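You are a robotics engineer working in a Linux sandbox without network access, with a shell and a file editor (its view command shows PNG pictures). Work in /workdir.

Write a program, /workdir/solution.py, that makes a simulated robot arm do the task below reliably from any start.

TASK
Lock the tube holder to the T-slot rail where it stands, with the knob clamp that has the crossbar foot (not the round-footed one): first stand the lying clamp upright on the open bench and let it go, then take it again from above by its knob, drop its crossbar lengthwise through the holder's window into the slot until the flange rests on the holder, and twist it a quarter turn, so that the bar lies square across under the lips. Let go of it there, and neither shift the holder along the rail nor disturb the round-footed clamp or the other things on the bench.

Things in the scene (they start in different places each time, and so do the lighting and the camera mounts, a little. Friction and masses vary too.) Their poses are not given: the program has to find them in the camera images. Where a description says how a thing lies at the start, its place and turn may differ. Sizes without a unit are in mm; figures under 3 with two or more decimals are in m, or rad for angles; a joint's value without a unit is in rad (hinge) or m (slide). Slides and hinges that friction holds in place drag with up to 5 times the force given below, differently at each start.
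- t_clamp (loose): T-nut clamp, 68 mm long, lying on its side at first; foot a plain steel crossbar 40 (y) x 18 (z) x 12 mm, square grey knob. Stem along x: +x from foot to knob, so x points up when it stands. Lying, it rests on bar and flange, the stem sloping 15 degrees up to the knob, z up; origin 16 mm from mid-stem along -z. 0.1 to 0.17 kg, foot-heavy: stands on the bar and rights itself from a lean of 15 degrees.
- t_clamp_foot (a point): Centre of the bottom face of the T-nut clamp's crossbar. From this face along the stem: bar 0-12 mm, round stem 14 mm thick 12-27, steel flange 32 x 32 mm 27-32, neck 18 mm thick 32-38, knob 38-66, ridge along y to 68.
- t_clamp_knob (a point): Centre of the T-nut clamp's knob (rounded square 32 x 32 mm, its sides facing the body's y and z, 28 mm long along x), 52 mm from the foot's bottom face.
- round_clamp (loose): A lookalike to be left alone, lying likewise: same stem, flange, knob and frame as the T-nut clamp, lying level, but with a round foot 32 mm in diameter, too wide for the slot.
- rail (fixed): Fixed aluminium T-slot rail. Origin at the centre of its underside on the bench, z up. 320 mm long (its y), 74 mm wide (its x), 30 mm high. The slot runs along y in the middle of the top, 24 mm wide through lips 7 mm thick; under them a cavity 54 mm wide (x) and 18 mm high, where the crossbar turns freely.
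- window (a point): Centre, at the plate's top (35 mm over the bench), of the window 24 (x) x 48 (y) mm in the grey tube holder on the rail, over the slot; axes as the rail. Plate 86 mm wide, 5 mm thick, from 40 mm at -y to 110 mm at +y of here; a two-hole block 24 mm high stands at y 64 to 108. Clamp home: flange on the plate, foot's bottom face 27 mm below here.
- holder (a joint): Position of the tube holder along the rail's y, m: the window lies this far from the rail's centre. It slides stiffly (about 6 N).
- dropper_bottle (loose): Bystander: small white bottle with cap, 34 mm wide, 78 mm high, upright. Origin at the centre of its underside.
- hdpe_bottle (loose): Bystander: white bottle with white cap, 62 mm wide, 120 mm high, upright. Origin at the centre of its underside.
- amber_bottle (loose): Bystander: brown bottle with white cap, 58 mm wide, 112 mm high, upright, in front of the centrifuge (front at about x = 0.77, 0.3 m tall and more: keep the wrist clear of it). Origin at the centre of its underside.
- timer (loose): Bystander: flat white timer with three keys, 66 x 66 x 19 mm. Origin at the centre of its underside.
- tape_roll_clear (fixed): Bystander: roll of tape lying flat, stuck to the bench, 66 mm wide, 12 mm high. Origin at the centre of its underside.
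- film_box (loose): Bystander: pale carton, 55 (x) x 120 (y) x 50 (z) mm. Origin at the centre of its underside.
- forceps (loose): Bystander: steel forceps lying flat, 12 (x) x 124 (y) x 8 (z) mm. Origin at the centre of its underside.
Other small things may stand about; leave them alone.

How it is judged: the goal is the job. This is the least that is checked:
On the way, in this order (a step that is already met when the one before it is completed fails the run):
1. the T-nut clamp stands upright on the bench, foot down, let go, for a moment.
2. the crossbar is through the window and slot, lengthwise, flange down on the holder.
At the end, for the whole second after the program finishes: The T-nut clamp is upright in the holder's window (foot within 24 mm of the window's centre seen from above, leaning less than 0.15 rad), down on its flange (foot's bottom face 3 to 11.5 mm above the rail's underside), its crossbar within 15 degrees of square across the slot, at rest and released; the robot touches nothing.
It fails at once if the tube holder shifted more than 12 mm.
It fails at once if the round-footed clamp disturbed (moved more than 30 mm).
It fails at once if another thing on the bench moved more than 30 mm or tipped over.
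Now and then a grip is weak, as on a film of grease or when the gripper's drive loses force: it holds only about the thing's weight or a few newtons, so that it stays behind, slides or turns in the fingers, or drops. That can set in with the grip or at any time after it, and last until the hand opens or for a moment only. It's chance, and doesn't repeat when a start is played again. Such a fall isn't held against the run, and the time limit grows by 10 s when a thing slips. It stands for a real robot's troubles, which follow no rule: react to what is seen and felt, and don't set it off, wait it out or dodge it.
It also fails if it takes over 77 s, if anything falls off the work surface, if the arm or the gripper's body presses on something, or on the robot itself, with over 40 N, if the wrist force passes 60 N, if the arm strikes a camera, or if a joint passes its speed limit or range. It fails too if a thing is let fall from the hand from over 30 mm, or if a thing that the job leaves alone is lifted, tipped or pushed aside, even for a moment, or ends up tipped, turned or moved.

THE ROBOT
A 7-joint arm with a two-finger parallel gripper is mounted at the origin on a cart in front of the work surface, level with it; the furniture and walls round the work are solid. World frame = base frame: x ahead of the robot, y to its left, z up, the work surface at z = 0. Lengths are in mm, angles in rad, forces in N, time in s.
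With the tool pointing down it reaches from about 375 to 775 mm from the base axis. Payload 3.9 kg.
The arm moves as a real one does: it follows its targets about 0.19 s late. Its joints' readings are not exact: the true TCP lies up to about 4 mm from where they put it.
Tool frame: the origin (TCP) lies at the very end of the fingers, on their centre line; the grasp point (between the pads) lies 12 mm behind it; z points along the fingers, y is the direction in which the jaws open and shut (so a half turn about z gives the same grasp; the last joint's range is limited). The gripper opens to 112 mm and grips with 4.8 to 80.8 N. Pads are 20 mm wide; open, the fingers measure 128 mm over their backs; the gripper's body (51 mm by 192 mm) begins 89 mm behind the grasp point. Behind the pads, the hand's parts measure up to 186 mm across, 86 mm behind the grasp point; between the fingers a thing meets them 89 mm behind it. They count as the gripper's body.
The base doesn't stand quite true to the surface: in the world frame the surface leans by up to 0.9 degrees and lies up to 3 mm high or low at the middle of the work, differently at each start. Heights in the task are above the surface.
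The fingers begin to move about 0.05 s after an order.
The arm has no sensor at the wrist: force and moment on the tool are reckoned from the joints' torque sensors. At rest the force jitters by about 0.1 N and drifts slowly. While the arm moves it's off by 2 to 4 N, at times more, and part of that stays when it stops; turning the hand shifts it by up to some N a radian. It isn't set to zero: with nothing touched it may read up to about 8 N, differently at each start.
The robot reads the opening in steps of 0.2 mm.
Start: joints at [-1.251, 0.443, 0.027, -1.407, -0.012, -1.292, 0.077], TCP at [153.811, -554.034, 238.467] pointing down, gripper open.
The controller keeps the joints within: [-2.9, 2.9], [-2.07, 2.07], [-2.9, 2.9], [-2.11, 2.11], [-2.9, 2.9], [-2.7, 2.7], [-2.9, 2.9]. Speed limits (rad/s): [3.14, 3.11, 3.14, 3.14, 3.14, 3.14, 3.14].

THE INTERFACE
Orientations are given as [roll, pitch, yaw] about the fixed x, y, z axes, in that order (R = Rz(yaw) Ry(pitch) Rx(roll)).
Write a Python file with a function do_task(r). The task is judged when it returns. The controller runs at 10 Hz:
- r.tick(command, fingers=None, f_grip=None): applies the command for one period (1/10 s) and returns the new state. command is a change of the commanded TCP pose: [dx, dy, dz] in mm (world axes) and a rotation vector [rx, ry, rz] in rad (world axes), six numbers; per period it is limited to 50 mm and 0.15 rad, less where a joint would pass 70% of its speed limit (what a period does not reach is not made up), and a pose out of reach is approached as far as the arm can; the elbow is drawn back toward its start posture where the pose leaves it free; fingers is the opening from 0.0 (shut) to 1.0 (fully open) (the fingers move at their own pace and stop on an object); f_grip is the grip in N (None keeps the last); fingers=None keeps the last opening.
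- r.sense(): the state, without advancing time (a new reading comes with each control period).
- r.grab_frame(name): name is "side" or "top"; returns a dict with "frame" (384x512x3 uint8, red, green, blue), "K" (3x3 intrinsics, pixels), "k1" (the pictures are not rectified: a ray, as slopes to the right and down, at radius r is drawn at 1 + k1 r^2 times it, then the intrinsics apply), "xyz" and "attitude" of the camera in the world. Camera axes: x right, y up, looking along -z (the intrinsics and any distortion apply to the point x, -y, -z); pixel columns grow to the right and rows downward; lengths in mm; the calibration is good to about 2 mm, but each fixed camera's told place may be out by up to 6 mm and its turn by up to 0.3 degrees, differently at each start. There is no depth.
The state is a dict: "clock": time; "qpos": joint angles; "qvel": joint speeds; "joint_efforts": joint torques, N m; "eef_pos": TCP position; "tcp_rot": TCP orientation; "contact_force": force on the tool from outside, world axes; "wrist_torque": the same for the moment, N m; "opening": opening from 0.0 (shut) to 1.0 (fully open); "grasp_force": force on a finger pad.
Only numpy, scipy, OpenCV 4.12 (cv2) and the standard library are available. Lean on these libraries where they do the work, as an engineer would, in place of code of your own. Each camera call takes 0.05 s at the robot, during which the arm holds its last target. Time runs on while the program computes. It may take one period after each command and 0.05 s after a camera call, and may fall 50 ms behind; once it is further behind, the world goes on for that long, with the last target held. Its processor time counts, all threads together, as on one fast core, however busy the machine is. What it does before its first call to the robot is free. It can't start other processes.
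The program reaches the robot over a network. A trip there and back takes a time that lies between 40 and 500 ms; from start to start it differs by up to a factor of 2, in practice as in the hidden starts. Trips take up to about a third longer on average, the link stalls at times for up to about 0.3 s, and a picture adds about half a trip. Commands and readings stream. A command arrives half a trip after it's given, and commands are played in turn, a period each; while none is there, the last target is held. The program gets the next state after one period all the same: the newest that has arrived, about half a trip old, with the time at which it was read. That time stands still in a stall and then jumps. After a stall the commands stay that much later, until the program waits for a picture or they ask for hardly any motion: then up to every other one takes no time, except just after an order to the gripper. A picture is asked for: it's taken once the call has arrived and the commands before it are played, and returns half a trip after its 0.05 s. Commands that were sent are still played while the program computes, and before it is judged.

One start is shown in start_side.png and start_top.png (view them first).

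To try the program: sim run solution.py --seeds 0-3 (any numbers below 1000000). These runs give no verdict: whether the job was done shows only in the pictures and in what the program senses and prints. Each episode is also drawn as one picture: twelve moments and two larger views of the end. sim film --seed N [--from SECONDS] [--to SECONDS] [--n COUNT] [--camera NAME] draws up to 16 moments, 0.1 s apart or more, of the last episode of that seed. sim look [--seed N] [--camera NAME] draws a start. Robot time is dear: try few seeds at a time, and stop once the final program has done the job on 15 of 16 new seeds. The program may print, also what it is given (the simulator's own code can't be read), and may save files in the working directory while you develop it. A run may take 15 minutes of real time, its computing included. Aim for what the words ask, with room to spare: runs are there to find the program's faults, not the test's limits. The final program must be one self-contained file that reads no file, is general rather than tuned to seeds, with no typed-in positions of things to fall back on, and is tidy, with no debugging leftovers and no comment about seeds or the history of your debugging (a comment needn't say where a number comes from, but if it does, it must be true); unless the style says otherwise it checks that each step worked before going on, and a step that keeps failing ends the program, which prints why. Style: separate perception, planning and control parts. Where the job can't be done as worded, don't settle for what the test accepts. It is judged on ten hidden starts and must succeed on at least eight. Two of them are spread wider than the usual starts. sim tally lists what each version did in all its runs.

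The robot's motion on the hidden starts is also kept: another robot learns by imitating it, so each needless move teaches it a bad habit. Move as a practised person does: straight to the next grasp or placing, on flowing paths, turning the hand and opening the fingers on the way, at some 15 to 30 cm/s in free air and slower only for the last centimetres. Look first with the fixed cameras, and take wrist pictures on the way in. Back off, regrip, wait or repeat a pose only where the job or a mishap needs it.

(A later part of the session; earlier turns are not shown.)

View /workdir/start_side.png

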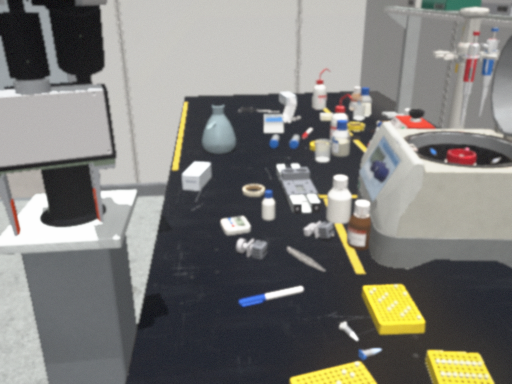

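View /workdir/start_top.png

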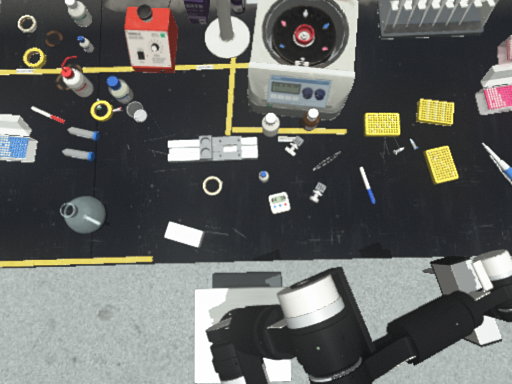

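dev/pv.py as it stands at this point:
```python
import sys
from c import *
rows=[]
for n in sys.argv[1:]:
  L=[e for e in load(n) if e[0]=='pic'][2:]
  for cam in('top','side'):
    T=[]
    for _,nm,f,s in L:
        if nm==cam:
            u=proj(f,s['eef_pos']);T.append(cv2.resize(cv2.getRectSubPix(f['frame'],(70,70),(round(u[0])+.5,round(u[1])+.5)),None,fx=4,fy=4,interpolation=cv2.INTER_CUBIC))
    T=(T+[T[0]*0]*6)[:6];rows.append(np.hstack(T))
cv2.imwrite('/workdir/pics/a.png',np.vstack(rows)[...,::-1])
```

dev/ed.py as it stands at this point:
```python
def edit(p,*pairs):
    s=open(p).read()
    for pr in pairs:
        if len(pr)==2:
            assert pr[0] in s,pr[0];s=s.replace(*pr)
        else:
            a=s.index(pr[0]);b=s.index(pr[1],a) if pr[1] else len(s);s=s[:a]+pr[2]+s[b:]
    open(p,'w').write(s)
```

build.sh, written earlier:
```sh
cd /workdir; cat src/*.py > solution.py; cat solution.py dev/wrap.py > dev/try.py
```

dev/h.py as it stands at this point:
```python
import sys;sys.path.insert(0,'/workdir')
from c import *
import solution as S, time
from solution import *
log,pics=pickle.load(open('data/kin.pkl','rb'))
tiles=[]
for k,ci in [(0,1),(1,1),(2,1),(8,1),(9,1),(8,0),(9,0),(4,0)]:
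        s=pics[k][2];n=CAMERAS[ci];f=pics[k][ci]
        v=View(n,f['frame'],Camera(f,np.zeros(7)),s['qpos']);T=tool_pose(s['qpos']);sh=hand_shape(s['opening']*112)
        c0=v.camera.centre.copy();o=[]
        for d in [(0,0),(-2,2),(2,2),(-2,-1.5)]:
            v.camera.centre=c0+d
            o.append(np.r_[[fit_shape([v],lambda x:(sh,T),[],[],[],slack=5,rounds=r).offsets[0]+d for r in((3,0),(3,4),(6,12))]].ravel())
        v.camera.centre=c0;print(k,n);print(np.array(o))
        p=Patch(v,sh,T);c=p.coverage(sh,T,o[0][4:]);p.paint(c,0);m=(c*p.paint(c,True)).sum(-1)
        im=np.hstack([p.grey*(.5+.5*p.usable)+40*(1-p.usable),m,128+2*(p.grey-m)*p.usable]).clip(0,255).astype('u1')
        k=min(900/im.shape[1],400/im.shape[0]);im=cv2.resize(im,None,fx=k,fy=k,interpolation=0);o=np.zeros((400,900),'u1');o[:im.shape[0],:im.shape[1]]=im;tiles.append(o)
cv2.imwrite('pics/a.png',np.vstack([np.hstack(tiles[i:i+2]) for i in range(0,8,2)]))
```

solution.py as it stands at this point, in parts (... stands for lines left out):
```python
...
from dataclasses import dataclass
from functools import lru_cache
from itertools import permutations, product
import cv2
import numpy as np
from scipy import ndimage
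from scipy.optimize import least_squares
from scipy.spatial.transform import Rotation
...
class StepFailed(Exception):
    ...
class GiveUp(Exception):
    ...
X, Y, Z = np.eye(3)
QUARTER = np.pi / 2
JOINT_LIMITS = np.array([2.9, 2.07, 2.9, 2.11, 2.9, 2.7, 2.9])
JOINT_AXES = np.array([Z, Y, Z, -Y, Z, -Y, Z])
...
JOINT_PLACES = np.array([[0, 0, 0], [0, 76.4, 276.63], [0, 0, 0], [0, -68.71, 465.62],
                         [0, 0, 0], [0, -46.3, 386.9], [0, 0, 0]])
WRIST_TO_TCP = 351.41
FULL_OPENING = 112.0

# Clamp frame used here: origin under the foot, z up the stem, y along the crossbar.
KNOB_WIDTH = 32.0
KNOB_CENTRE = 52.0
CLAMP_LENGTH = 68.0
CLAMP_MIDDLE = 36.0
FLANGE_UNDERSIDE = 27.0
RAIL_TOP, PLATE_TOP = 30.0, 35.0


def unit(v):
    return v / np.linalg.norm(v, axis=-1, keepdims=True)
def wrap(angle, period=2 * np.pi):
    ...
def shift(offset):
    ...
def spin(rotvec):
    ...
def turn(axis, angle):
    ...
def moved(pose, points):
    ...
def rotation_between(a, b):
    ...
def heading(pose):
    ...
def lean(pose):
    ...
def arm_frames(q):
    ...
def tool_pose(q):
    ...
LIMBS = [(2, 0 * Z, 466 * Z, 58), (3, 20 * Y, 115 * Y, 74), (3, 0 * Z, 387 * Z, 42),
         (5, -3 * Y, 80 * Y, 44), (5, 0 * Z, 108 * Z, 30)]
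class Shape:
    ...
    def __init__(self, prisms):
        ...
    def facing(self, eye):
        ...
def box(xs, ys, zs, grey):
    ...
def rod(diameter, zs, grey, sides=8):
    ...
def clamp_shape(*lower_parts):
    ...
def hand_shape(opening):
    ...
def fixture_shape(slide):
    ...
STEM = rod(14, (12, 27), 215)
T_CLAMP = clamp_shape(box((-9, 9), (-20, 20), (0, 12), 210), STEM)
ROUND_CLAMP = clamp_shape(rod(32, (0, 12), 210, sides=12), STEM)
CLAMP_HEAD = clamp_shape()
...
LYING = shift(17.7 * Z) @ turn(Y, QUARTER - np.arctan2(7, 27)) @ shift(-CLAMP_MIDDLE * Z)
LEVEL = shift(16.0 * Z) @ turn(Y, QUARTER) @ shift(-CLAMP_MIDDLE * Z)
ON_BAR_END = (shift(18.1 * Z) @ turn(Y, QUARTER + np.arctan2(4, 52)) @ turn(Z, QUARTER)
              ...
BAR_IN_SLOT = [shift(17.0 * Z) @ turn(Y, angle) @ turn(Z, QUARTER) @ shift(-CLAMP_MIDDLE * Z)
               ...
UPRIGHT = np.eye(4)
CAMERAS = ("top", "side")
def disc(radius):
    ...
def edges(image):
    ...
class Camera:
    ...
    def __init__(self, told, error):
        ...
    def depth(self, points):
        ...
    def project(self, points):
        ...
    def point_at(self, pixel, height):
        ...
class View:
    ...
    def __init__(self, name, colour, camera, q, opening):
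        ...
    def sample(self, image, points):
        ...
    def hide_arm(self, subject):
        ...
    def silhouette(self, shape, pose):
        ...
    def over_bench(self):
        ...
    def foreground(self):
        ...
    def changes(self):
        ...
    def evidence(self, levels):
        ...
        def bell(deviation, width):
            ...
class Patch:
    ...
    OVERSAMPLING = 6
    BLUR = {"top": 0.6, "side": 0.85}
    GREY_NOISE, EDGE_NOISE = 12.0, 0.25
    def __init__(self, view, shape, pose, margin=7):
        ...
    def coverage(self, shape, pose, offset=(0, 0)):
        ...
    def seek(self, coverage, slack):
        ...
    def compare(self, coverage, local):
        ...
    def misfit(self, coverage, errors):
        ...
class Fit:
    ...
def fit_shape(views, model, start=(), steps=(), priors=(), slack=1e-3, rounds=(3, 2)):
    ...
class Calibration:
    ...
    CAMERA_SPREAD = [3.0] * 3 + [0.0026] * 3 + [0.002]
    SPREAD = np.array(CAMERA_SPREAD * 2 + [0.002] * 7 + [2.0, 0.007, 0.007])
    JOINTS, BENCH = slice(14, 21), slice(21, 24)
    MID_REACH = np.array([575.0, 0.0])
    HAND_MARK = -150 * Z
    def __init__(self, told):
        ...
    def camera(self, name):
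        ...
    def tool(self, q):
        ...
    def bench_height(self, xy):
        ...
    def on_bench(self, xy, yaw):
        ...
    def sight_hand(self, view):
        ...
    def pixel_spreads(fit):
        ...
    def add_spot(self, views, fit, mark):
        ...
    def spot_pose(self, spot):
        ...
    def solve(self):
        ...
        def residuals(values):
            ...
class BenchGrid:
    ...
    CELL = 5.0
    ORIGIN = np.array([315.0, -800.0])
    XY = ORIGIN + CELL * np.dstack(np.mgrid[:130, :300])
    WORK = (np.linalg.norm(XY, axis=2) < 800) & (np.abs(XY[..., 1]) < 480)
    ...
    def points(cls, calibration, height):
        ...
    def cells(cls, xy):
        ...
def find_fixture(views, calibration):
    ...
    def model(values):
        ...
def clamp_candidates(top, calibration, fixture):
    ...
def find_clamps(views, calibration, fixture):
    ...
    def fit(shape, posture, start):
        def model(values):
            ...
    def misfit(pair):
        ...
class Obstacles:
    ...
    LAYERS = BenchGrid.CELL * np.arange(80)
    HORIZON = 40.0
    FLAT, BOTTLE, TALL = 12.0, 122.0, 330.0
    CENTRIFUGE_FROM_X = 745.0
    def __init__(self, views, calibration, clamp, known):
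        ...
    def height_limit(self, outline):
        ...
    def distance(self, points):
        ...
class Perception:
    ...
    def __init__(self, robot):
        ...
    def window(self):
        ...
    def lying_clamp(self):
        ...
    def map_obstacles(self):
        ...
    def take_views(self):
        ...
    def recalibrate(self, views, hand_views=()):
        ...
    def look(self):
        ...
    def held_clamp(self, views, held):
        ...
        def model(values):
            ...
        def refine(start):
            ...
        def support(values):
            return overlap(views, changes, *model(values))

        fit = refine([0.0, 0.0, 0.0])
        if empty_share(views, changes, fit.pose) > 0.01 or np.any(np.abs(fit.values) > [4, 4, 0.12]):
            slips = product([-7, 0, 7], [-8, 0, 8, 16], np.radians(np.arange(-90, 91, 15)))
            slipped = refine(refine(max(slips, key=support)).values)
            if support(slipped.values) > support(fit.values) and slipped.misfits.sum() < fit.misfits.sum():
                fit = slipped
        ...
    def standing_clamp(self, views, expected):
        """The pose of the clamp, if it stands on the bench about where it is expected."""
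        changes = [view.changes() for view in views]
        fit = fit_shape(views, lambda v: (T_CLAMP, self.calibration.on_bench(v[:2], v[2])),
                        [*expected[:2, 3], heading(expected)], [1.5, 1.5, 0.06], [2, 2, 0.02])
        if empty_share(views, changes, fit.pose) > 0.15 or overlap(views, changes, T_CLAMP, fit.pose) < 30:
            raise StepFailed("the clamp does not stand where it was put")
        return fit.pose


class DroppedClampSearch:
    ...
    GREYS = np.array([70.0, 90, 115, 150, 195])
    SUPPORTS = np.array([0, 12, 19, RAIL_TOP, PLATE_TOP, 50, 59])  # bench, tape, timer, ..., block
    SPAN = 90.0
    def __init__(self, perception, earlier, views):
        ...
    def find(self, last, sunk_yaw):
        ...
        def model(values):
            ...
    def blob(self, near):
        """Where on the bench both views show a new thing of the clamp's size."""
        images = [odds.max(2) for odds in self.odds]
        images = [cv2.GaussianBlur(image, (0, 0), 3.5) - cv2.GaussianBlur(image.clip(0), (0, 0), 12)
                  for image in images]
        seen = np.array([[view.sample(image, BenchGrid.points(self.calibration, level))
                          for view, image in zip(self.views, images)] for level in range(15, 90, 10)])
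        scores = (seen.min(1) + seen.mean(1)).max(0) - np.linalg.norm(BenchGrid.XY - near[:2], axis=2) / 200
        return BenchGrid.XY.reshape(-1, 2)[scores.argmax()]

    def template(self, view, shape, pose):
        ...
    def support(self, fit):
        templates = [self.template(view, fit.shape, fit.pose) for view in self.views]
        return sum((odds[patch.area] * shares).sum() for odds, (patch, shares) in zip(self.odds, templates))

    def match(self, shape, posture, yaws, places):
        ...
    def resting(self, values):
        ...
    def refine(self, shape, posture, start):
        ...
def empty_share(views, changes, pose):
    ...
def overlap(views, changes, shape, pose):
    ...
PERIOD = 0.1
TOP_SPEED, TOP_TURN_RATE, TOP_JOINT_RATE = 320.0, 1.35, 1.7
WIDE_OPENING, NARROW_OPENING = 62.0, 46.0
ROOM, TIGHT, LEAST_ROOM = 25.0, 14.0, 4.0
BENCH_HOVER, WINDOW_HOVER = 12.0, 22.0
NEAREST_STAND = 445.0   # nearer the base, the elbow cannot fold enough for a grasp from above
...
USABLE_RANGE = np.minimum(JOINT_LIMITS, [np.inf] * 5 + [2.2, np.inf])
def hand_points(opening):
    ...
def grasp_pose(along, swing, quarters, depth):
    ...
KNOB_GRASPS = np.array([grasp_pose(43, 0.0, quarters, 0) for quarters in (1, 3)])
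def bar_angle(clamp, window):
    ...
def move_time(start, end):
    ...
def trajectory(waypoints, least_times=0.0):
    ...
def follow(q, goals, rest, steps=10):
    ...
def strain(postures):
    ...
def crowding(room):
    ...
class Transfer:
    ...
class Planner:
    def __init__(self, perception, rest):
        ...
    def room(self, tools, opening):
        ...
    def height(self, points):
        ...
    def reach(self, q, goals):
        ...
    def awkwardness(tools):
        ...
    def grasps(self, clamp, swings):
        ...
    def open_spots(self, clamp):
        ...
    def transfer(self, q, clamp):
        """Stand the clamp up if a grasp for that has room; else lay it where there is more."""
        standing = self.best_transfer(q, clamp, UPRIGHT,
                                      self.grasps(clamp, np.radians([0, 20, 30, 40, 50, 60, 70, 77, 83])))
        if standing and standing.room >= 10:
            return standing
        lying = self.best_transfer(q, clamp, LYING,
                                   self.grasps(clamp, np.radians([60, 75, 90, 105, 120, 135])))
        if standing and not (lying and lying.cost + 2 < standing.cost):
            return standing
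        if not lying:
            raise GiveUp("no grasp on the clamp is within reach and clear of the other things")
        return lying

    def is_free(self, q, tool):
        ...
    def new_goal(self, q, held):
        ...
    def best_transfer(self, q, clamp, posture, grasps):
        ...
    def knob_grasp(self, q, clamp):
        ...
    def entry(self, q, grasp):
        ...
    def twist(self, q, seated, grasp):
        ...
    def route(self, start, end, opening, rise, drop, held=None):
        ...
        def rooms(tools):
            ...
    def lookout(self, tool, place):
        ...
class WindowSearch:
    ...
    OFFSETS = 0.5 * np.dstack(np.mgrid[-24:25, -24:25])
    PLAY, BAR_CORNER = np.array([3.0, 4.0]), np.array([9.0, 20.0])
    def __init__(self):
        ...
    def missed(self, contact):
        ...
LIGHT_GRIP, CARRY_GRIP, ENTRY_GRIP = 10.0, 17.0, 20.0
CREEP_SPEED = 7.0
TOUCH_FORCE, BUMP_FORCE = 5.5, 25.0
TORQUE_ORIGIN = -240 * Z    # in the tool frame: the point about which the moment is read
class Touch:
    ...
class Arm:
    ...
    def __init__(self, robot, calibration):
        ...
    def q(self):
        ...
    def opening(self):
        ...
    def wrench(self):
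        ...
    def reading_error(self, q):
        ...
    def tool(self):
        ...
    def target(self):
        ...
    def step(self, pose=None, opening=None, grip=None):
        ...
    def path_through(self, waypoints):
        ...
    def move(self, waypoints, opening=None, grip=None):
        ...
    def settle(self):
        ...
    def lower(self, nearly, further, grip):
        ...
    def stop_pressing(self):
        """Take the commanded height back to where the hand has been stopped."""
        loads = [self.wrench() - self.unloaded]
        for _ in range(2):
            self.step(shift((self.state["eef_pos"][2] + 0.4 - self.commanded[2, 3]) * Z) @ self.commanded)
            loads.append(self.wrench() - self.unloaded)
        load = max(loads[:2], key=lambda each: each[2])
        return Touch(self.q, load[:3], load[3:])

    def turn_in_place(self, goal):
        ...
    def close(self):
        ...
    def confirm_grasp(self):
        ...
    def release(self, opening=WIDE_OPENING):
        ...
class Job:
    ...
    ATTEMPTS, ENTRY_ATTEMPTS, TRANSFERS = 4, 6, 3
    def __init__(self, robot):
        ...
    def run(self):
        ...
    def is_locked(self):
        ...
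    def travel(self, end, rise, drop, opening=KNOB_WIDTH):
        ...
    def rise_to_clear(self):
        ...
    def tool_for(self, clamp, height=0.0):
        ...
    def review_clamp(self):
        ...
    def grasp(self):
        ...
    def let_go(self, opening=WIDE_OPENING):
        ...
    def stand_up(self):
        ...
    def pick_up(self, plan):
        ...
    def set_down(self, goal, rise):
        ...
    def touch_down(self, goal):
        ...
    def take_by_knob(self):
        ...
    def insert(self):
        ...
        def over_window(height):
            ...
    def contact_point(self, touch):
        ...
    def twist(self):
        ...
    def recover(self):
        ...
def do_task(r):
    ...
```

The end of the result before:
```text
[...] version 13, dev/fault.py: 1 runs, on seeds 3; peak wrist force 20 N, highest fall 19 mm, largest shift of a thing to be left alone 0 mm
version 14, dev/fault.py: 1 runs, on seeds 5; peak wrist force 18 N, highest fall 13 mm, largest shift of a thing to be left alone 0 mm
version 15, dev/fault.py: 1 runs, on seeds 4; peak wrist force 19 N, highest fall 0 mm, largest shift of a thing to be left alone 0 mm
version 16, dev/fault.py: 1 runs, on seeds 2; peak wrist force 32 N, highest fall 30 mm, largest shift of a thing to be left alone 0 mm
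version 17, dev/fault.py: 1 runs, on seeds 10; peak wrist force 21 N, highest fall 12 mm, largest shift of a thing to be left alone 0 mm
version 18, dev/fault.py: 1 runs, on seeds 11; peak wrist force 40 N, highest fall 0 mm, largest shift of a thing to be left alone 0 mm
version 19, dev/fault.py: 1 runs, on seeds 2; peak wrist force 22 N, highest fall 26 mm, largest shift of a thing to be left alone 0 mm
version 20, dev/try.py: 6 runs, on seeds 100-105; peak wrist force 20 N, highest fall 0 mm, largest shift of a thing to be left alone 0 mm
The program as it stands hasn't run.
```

```bash
cd /workdir && python3 -m pyflakes solution.py 2>&1 | head; python3 - <<'E'
import ast,re,collections
s=open('solution.py').read();t=ast.parse(s)
c=collections.Counter(re.findall(r'[A-Za-z_]\w*',s))
names=set()
for n in ast.walk(t):
    if isinstance(n,(ast.FunctionDef,ast.ClassDef)):names.add(n.name)
    if isinstance(n,ast.Name) and isinstance(n.ctx,ast.Store):names.add(n.id)
    if isinstance(n,ast.Attribute) and isinstance(n.ctx,ast.Store):names.add(n.attr)
    if isinstance(n,ast.alias):names.add(n.asname or n.name)
    if isinstance(n,ast.arg):names.add(n.arg)
print([n for n in names if c[n]<2])
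print([(i+1,len(l)) for i,l in enumerate(s.split('\n')) if len(l)>105])
E
export OPENBLAS_NUM_THREADS=1; sim run dev/try.py --seeds 106-108 | grep -vE " look |drawn"
```

```text
['do_task', 'CLAMP_LENGTH']
[(831, 107), (840, 107), (910, 108), (921, 108), (1148, 106), (1407, 106)]
seed 106: ran (24.37 s, 1.11 s of it while the program computed)
  peaks (forces smoothed over 0.04 s; joint_speed as a share of its limit): {'wrist_N': 18.2, 'joint_speed': 0.38}
  printed:
    /workdir/runs/215.379.pkl
      1.1-  1.1 transfer clamp [ 476.5 -357.6    6.3] tilts [ 5.3 70.5] op 62 room 40 cost 6.6 goal [ 525.  -230.    -1.4] lean 0.0
      3.9-  4.5 grasp knob before [-2.  -3.3 -3.3] F 16.6
      7.5-  7.5 held_clamp [ 2.7  0.  -0.  -0.  -1.4 -0. ]
      7.5-  9.3 lower ('after 4.6 F [-1.3 -1.2  9.3]', 'xy err [1.4 4.4]')
     12.5- 13.0 grasp knob before [ 1.  -0.5 -5.2] F 16.9
     16.3- 18.1 lower (None, 'xy err [-0.1  0. ]')
     18.1- 19.5 lower ('after 1.1 F [-0.6  0.5  8.3]', 'xy err [ 0.7 -0. ]')
     19.5- 22.7 twist bar 89.7
    The clamp is locked in the holder's window.
seed 107: ran (24.22 s, 1.1 s of it while the program computed)
  peaks (forces smoothed over 0.04 s; joint_speed as a share of its limit): {'wrist_N': 18.87, 'joint_speed': 0.37}
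  printed:
    /workdir/runs/244.753.pkl
      1.1-  1.2 transfer clamp [ 515.7 -141.8   10.7] tilts [55.2 20.2] op 62 room 25 cost 6.1 goal [600.   40.    1.1] lean 0.0
      4.8-  5.5 grasp knob before [ 0.   0.  -1.7] F 17.0
      8.9-  8.9 held_clamp [ 1.  -0.   0.1 -0.   1.  -0. ]
      8.9- 10.7 lower ('after 4.6 F [-3.7  0.4 12.1]', 'xy err [ 1.1 -0.5]')
     13.5- 13.9 grasp knob before [-1.2 -0.5 -7.7] F 16.9
     16.4- 18.1 lower (None, 'xy err [ 0.  -0.3]')
     18.1- 19.6 lower ('after 2.0 F [-2.2  0.3 14.7]', 'xy err [ 0.2 -0.4]')
     19.6- 22.6 twist bar 89.4
    The clamp is locked in the holder's window.
seed 108: ran (32.13 s, 1.52 s of it while the program computed)
  peaks (forces smoothed over 0.04 s; joint_speed as a share of its limit): {'wrist_N': 19.05, 'joint_speed': 0.4}
  printed:
    /workdir/runs/222.657.pkl
      1.2-  1.4 transfer clamp [651.4 -90.8  10.8] tilts [1.1 1.1] op 46 room 5 cost 13.6 goal [ 571.6 -122.9   10. ] lean 1.3
      6.4-  6.8 grasp knob before [-0.6 -0.1  1.9] F 17.0
      9.3-  9.3 held_clamp [ 0.   0.   1.9  0.   2.2 -0. ]
      9.3- 10.8 lower ('after 3.8 F [-0.3  1.5  7.6]', 'xy err [ 0.  -2.2]')
     11.1- 11.2 transfer clamp [ 571.6 -122.9   10. ] tilts [25.9 49.8] op 62 room 38 cost 6.4 goal [690.   55.    5.2] lean 0.0
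     12.9- 13.3 grasp knob before [-0.1  0.1 -3. ] F 16.9
     17.0- 17.0 held_clamp [ 0.6 -0.  -0.9  0.   3.6 -0. ]
     17.0- 18.6 lower ('after 3.0 F [-2.1  0.9  9.1]', 'xy err [ 0.7 -2.5]')
     21.6- 22.0 grasp knob before [-1.2 -0.5 -8. ] F 16.9
     24.3- 26.0 lower (None, 'xy err [ 0.1 -0.4]')
     26.0- 27.6 lower ('after 3.1 F [-1.4  1.2 11.9]', 'xy err [ 0.2 -0.4]')
     27.6- 30.6 twist bar 89.4
    The clamp is locked in the holder's window.
3 run
```

```bash
cd /workdir && ls -t *.png | head -5; ls; python3 dev/pv.py 215.379 244.753 222.657; sim tally | tail -2
```

View /workdir/pics/a.png

```text
start_side.png
start_top.png
data
dev
pics
runs
solution.py
src
start_side.png
start_top.png
version 21, dev/try.py: 3 runs, on seeds 106-108; peak wrist force 19 N, highest fall 0 mm, largest shift of a thing to be left alone 0 mm
The program as it stands hasn't run.
```

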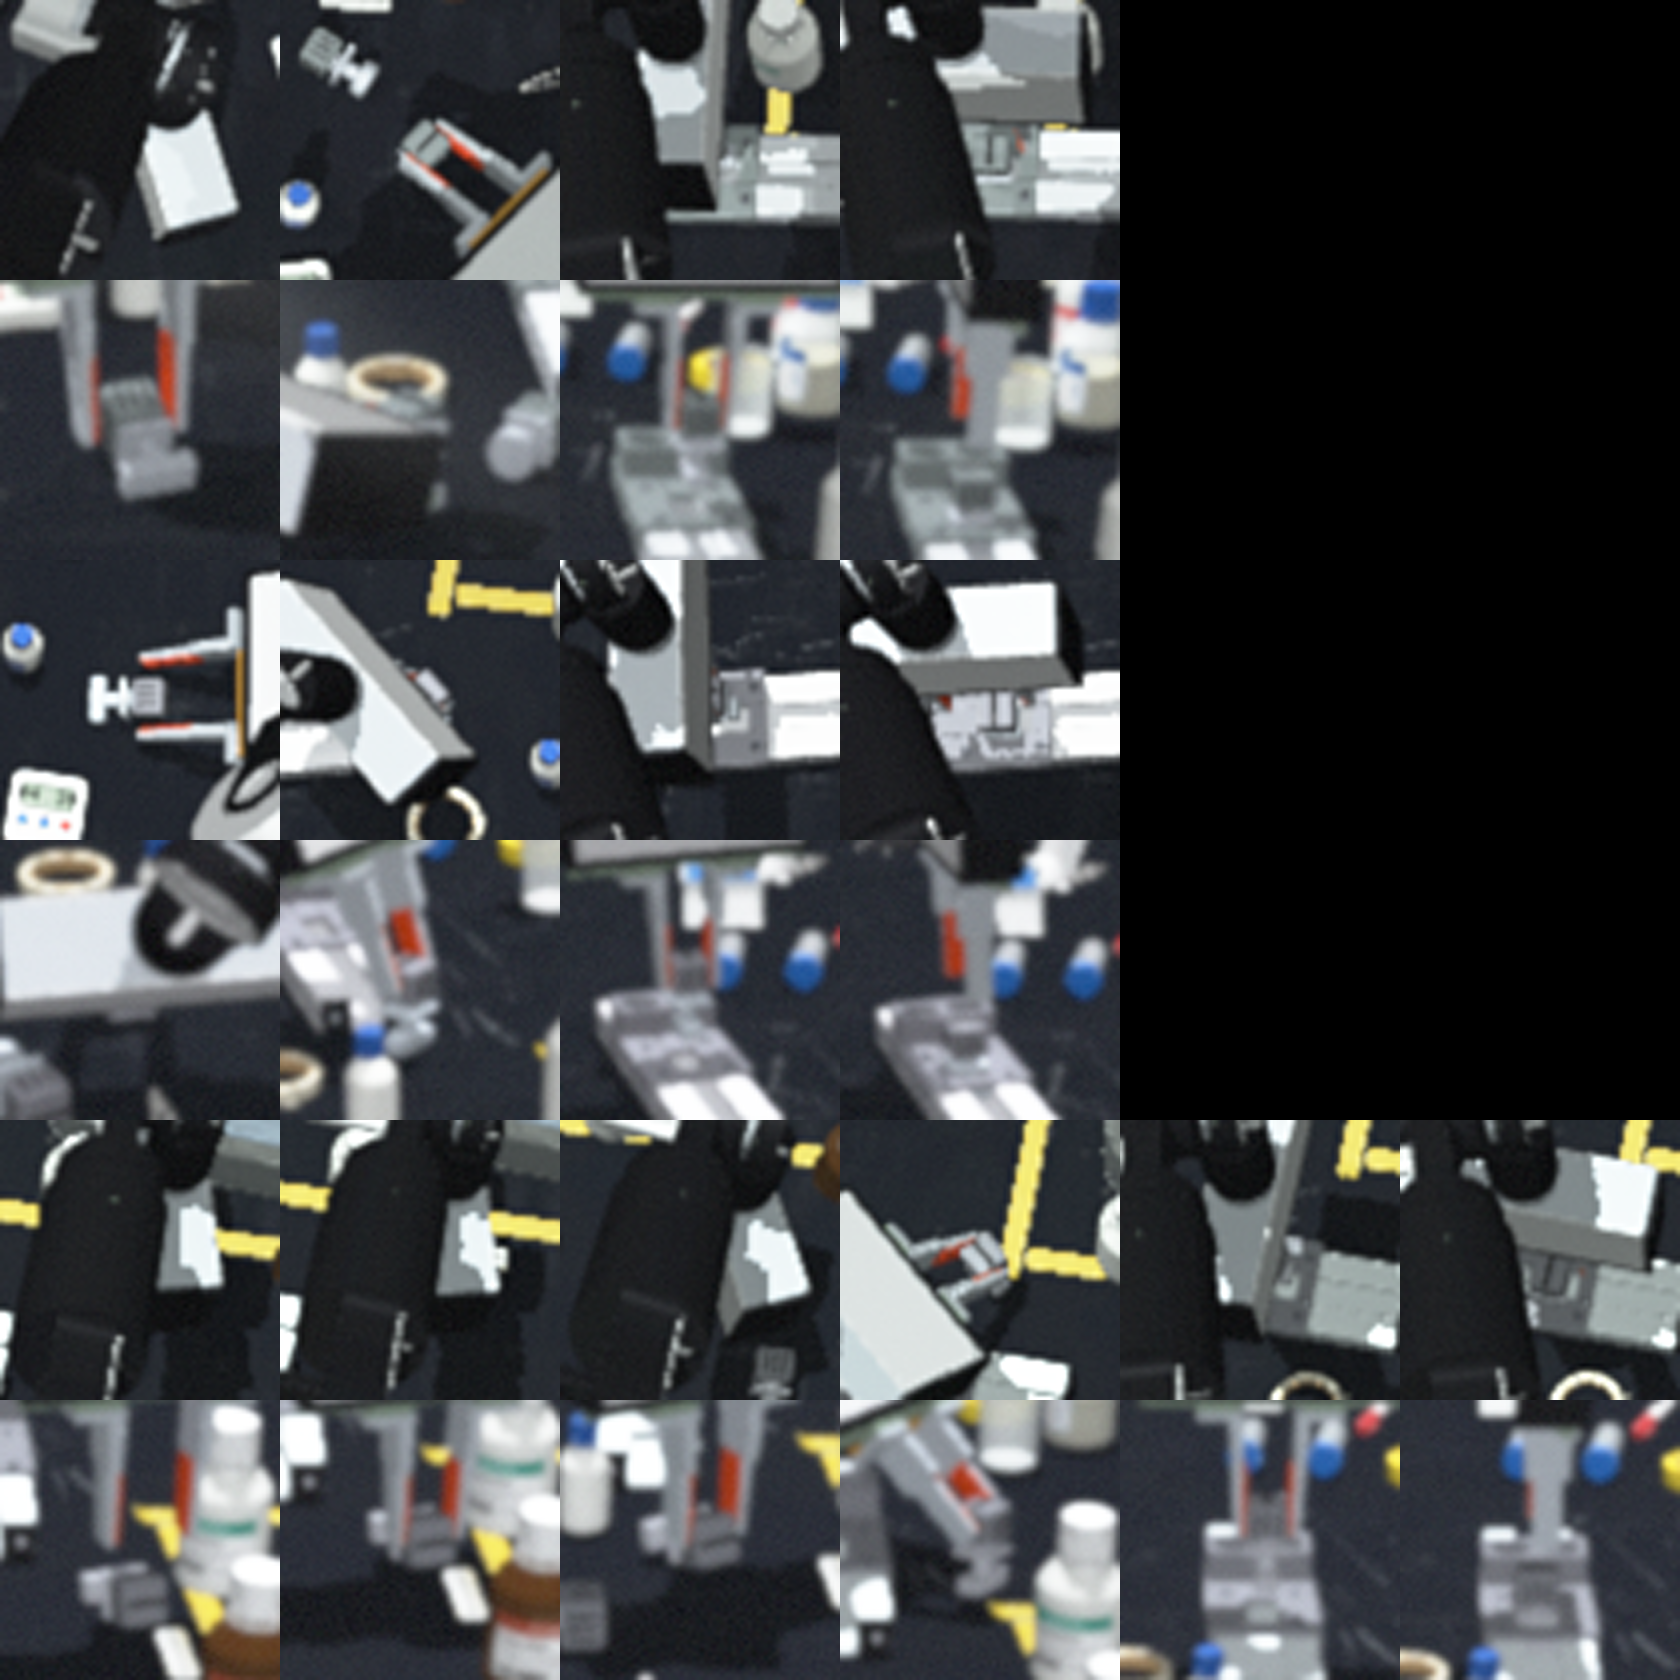

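```bash
cd /workdir && python3 - <<'E'
import sys;sys.path.insert(0,'dev')
from ed import edit
edit('src/1_geometry.py',("CLAMP_LENGTH = 68.0\n",""))
edit('src/5_perception.py',
("            if support(slipped.values) > support(fit.values) and slipped.misfits.sum() < fit.misfits.sum():\n",
 "            if (support(slipped.values) > support(fit.values)\n                    and slipped.misfits.sum() < fit.misfits.sum()):\n"),
("        if empty_share(views, changes, fit.pose) > 0.15 or overlap(views, changes, T_CLAMP, fit.pose) < 30:\n",
 "        if (empty_share(views, changes, fit.pose) > 0.15\n                or overlap(views, changes, T_CLAMP, fit.pose) < 30):\n"),
("        scores = (seen.min(1) + seen.mean(1)).max(0) - np.linalg.norm(BenchGrid.XY - near[:2], axis=2) / 200\n",
 "        remoteness = np.linalg.norm(BenchGrid.XY - near[:2], axis=2) / 200\n        scores = (seen.min(1) + seen.mean(1)).max(0) - remoteness\n"),
("        return sum((odds[patch.area] * shares).sum() for odds, (patch, shares) in zip(self.odds, templates))\n",
 "        return sum((odds[patch.area] * shares).sum()\n                   for odds, (patch, shares) in zip(self.odds, templates))\n"))
edit('src/6_planning.py',
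("""        standing = self.best_transfer(q, clamp, UPRIGHT,
                                      self.grasps(clamp, np.radians([0, 20, 30, 40, 50, 60, 70, 77, 83])))
""","""        swings = np.radians([0, 20, 30, 40, 50, 60, 70, 77, 83])
        standing = self.best_transfer(q, clamp, UPRIGHT, self.grasps(clamp, swings))
"""),
("""        lying = self.best_transfer(q, clamp, LYING,
                                   self.grasps(clamp, np.radians([60, 75, 90, 105, 120, 135])))
""","""        swings = np.radians([60, 75, 90, 105, 120, 135])
        lying = self.best_transfer(q, clamp, LYING, self.grasps(clamp, swings))
"""))
edit('src/7_control.py',
("""            self.step(shift((self.state["eef_pos"][2] + 0.4 - self.commanded[2, 3]) * Z) @ self.commanded)
""","""            overrun = self.state["eef_pos"][2] + 0.4 - self.commanded[2, 3]
            self.step(shift(overrun * Z) @ self.commanded)
"""))
E
sh dev/build.sh; python3 -c "import solution"; md5sum solution.py; export OPENBLAS_NUM_THREADS=1; sim run solution.py --seeds 200-203
```

```text
bfc15bfa6c6ded55c17dfcce1bd019d6  solution.py
seed 200: ran (25.92 s, 1.14 s of it while the program computed)
  peaks (forces smoothed over 0.04 s; joint_speed as a share of its limit): {'wrist_N': 19.11, 'joint_speed': 0.39}
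  printed:
    The clamp is locked in the holder's window.
seed 201: ran (22.96 s, 1.13 s of it while the program computed)
  peaks (forces smoothed over 0.04 s; joint_speed as a share of its limit): {'wrist_N': 17.23, 'joint_speed': 0.45}
  printed:
    The clamp is locked in the holder's window.
seed 202: ran (25.32 s, 1.34 s of it while the program computed)
  peaks (forces smoothed over 0.04 s; joint_speed as a share of its limit): {'wrist_N': 19.31, 'joint_speed': 0.42}
  printed:
    The clamp is locked in the holder's window.
seed 203: ran (24.32 s, 1.13 s of it while the program computed)
  peaks (forces smoothed over 0.04 s; joint_speed as a share of its limit): {'wrist_N': 20.86, 'joint_speed': 0.4}
  printed:
    The clamp is locked in the holder's window.
seed 200 drawn, picture: /workdir/pics/film_56_200.png
seed 201 drawn, picture: /workdir/pics/film_56_201.png
seed 202 drawn, picture: /workdir/pics/film_56_202.png
seed 203 drawn, picture: /workdir/pics/film_56_203.png
4 run
```

View /workdir/pics/film_56_200.png

```bash
cd /workdir && sim film --seed 200 --from 0 --to 26 --n 2 --camera top; python3 -c "
import cv2,glob,os
for f in sorted(glob.glob('pics/*'),key=os.path.getmtime)[-3:]:print(f,cv2.imread(f).shape)"
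```

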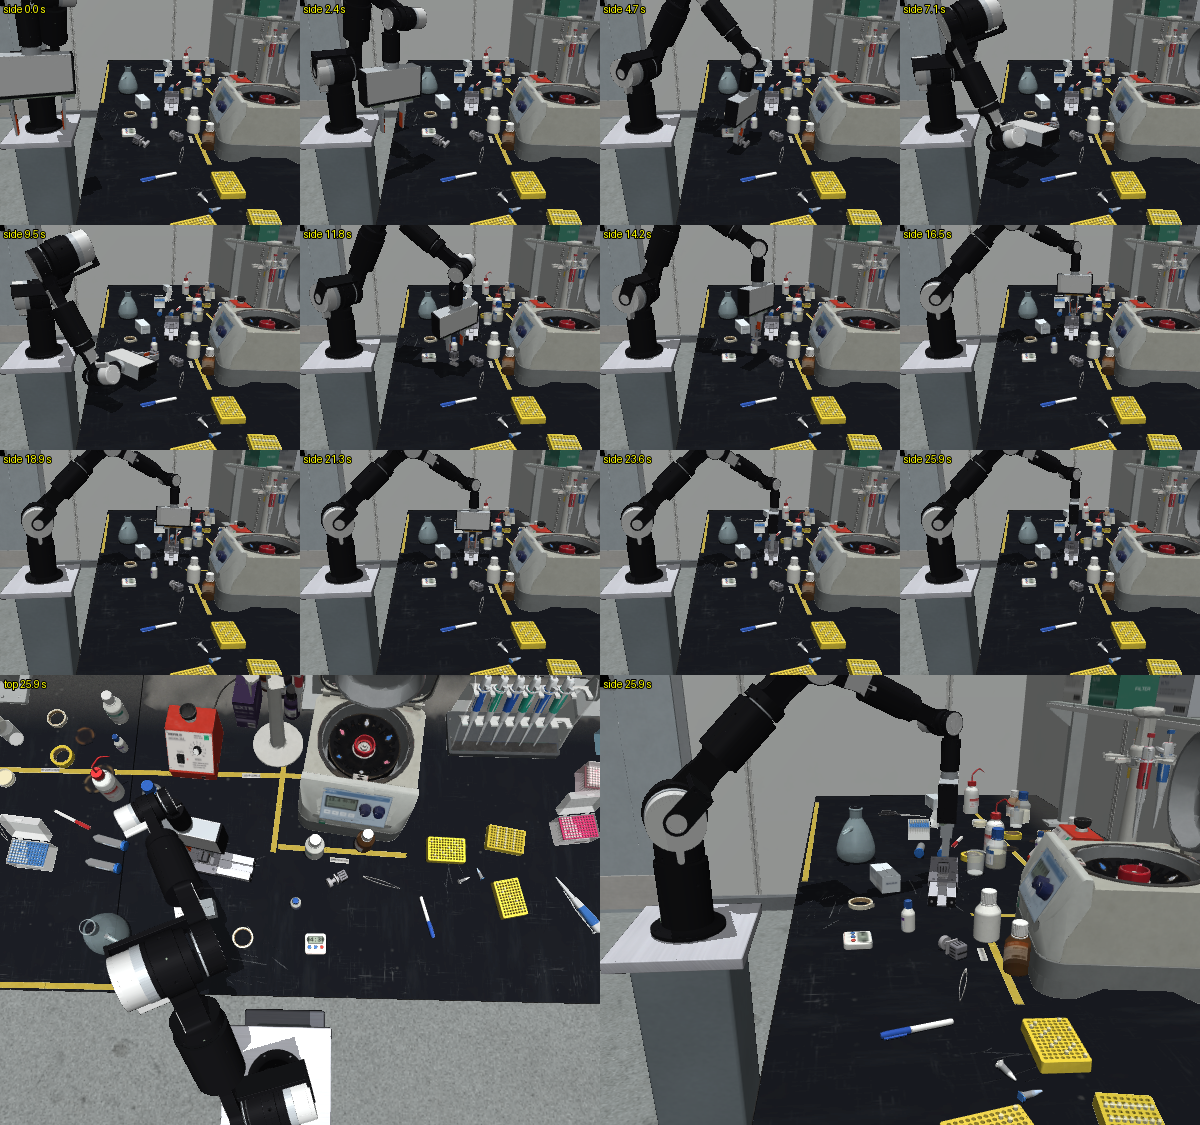

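```text
picture: /workdir/pics/part_1_200.png
pics/film_56_202.png (1125, 1200, 3)
pics/film_56_203.png (1125, 1200, 3)
pics/part_1_200.png (450, 1200, 3)
```

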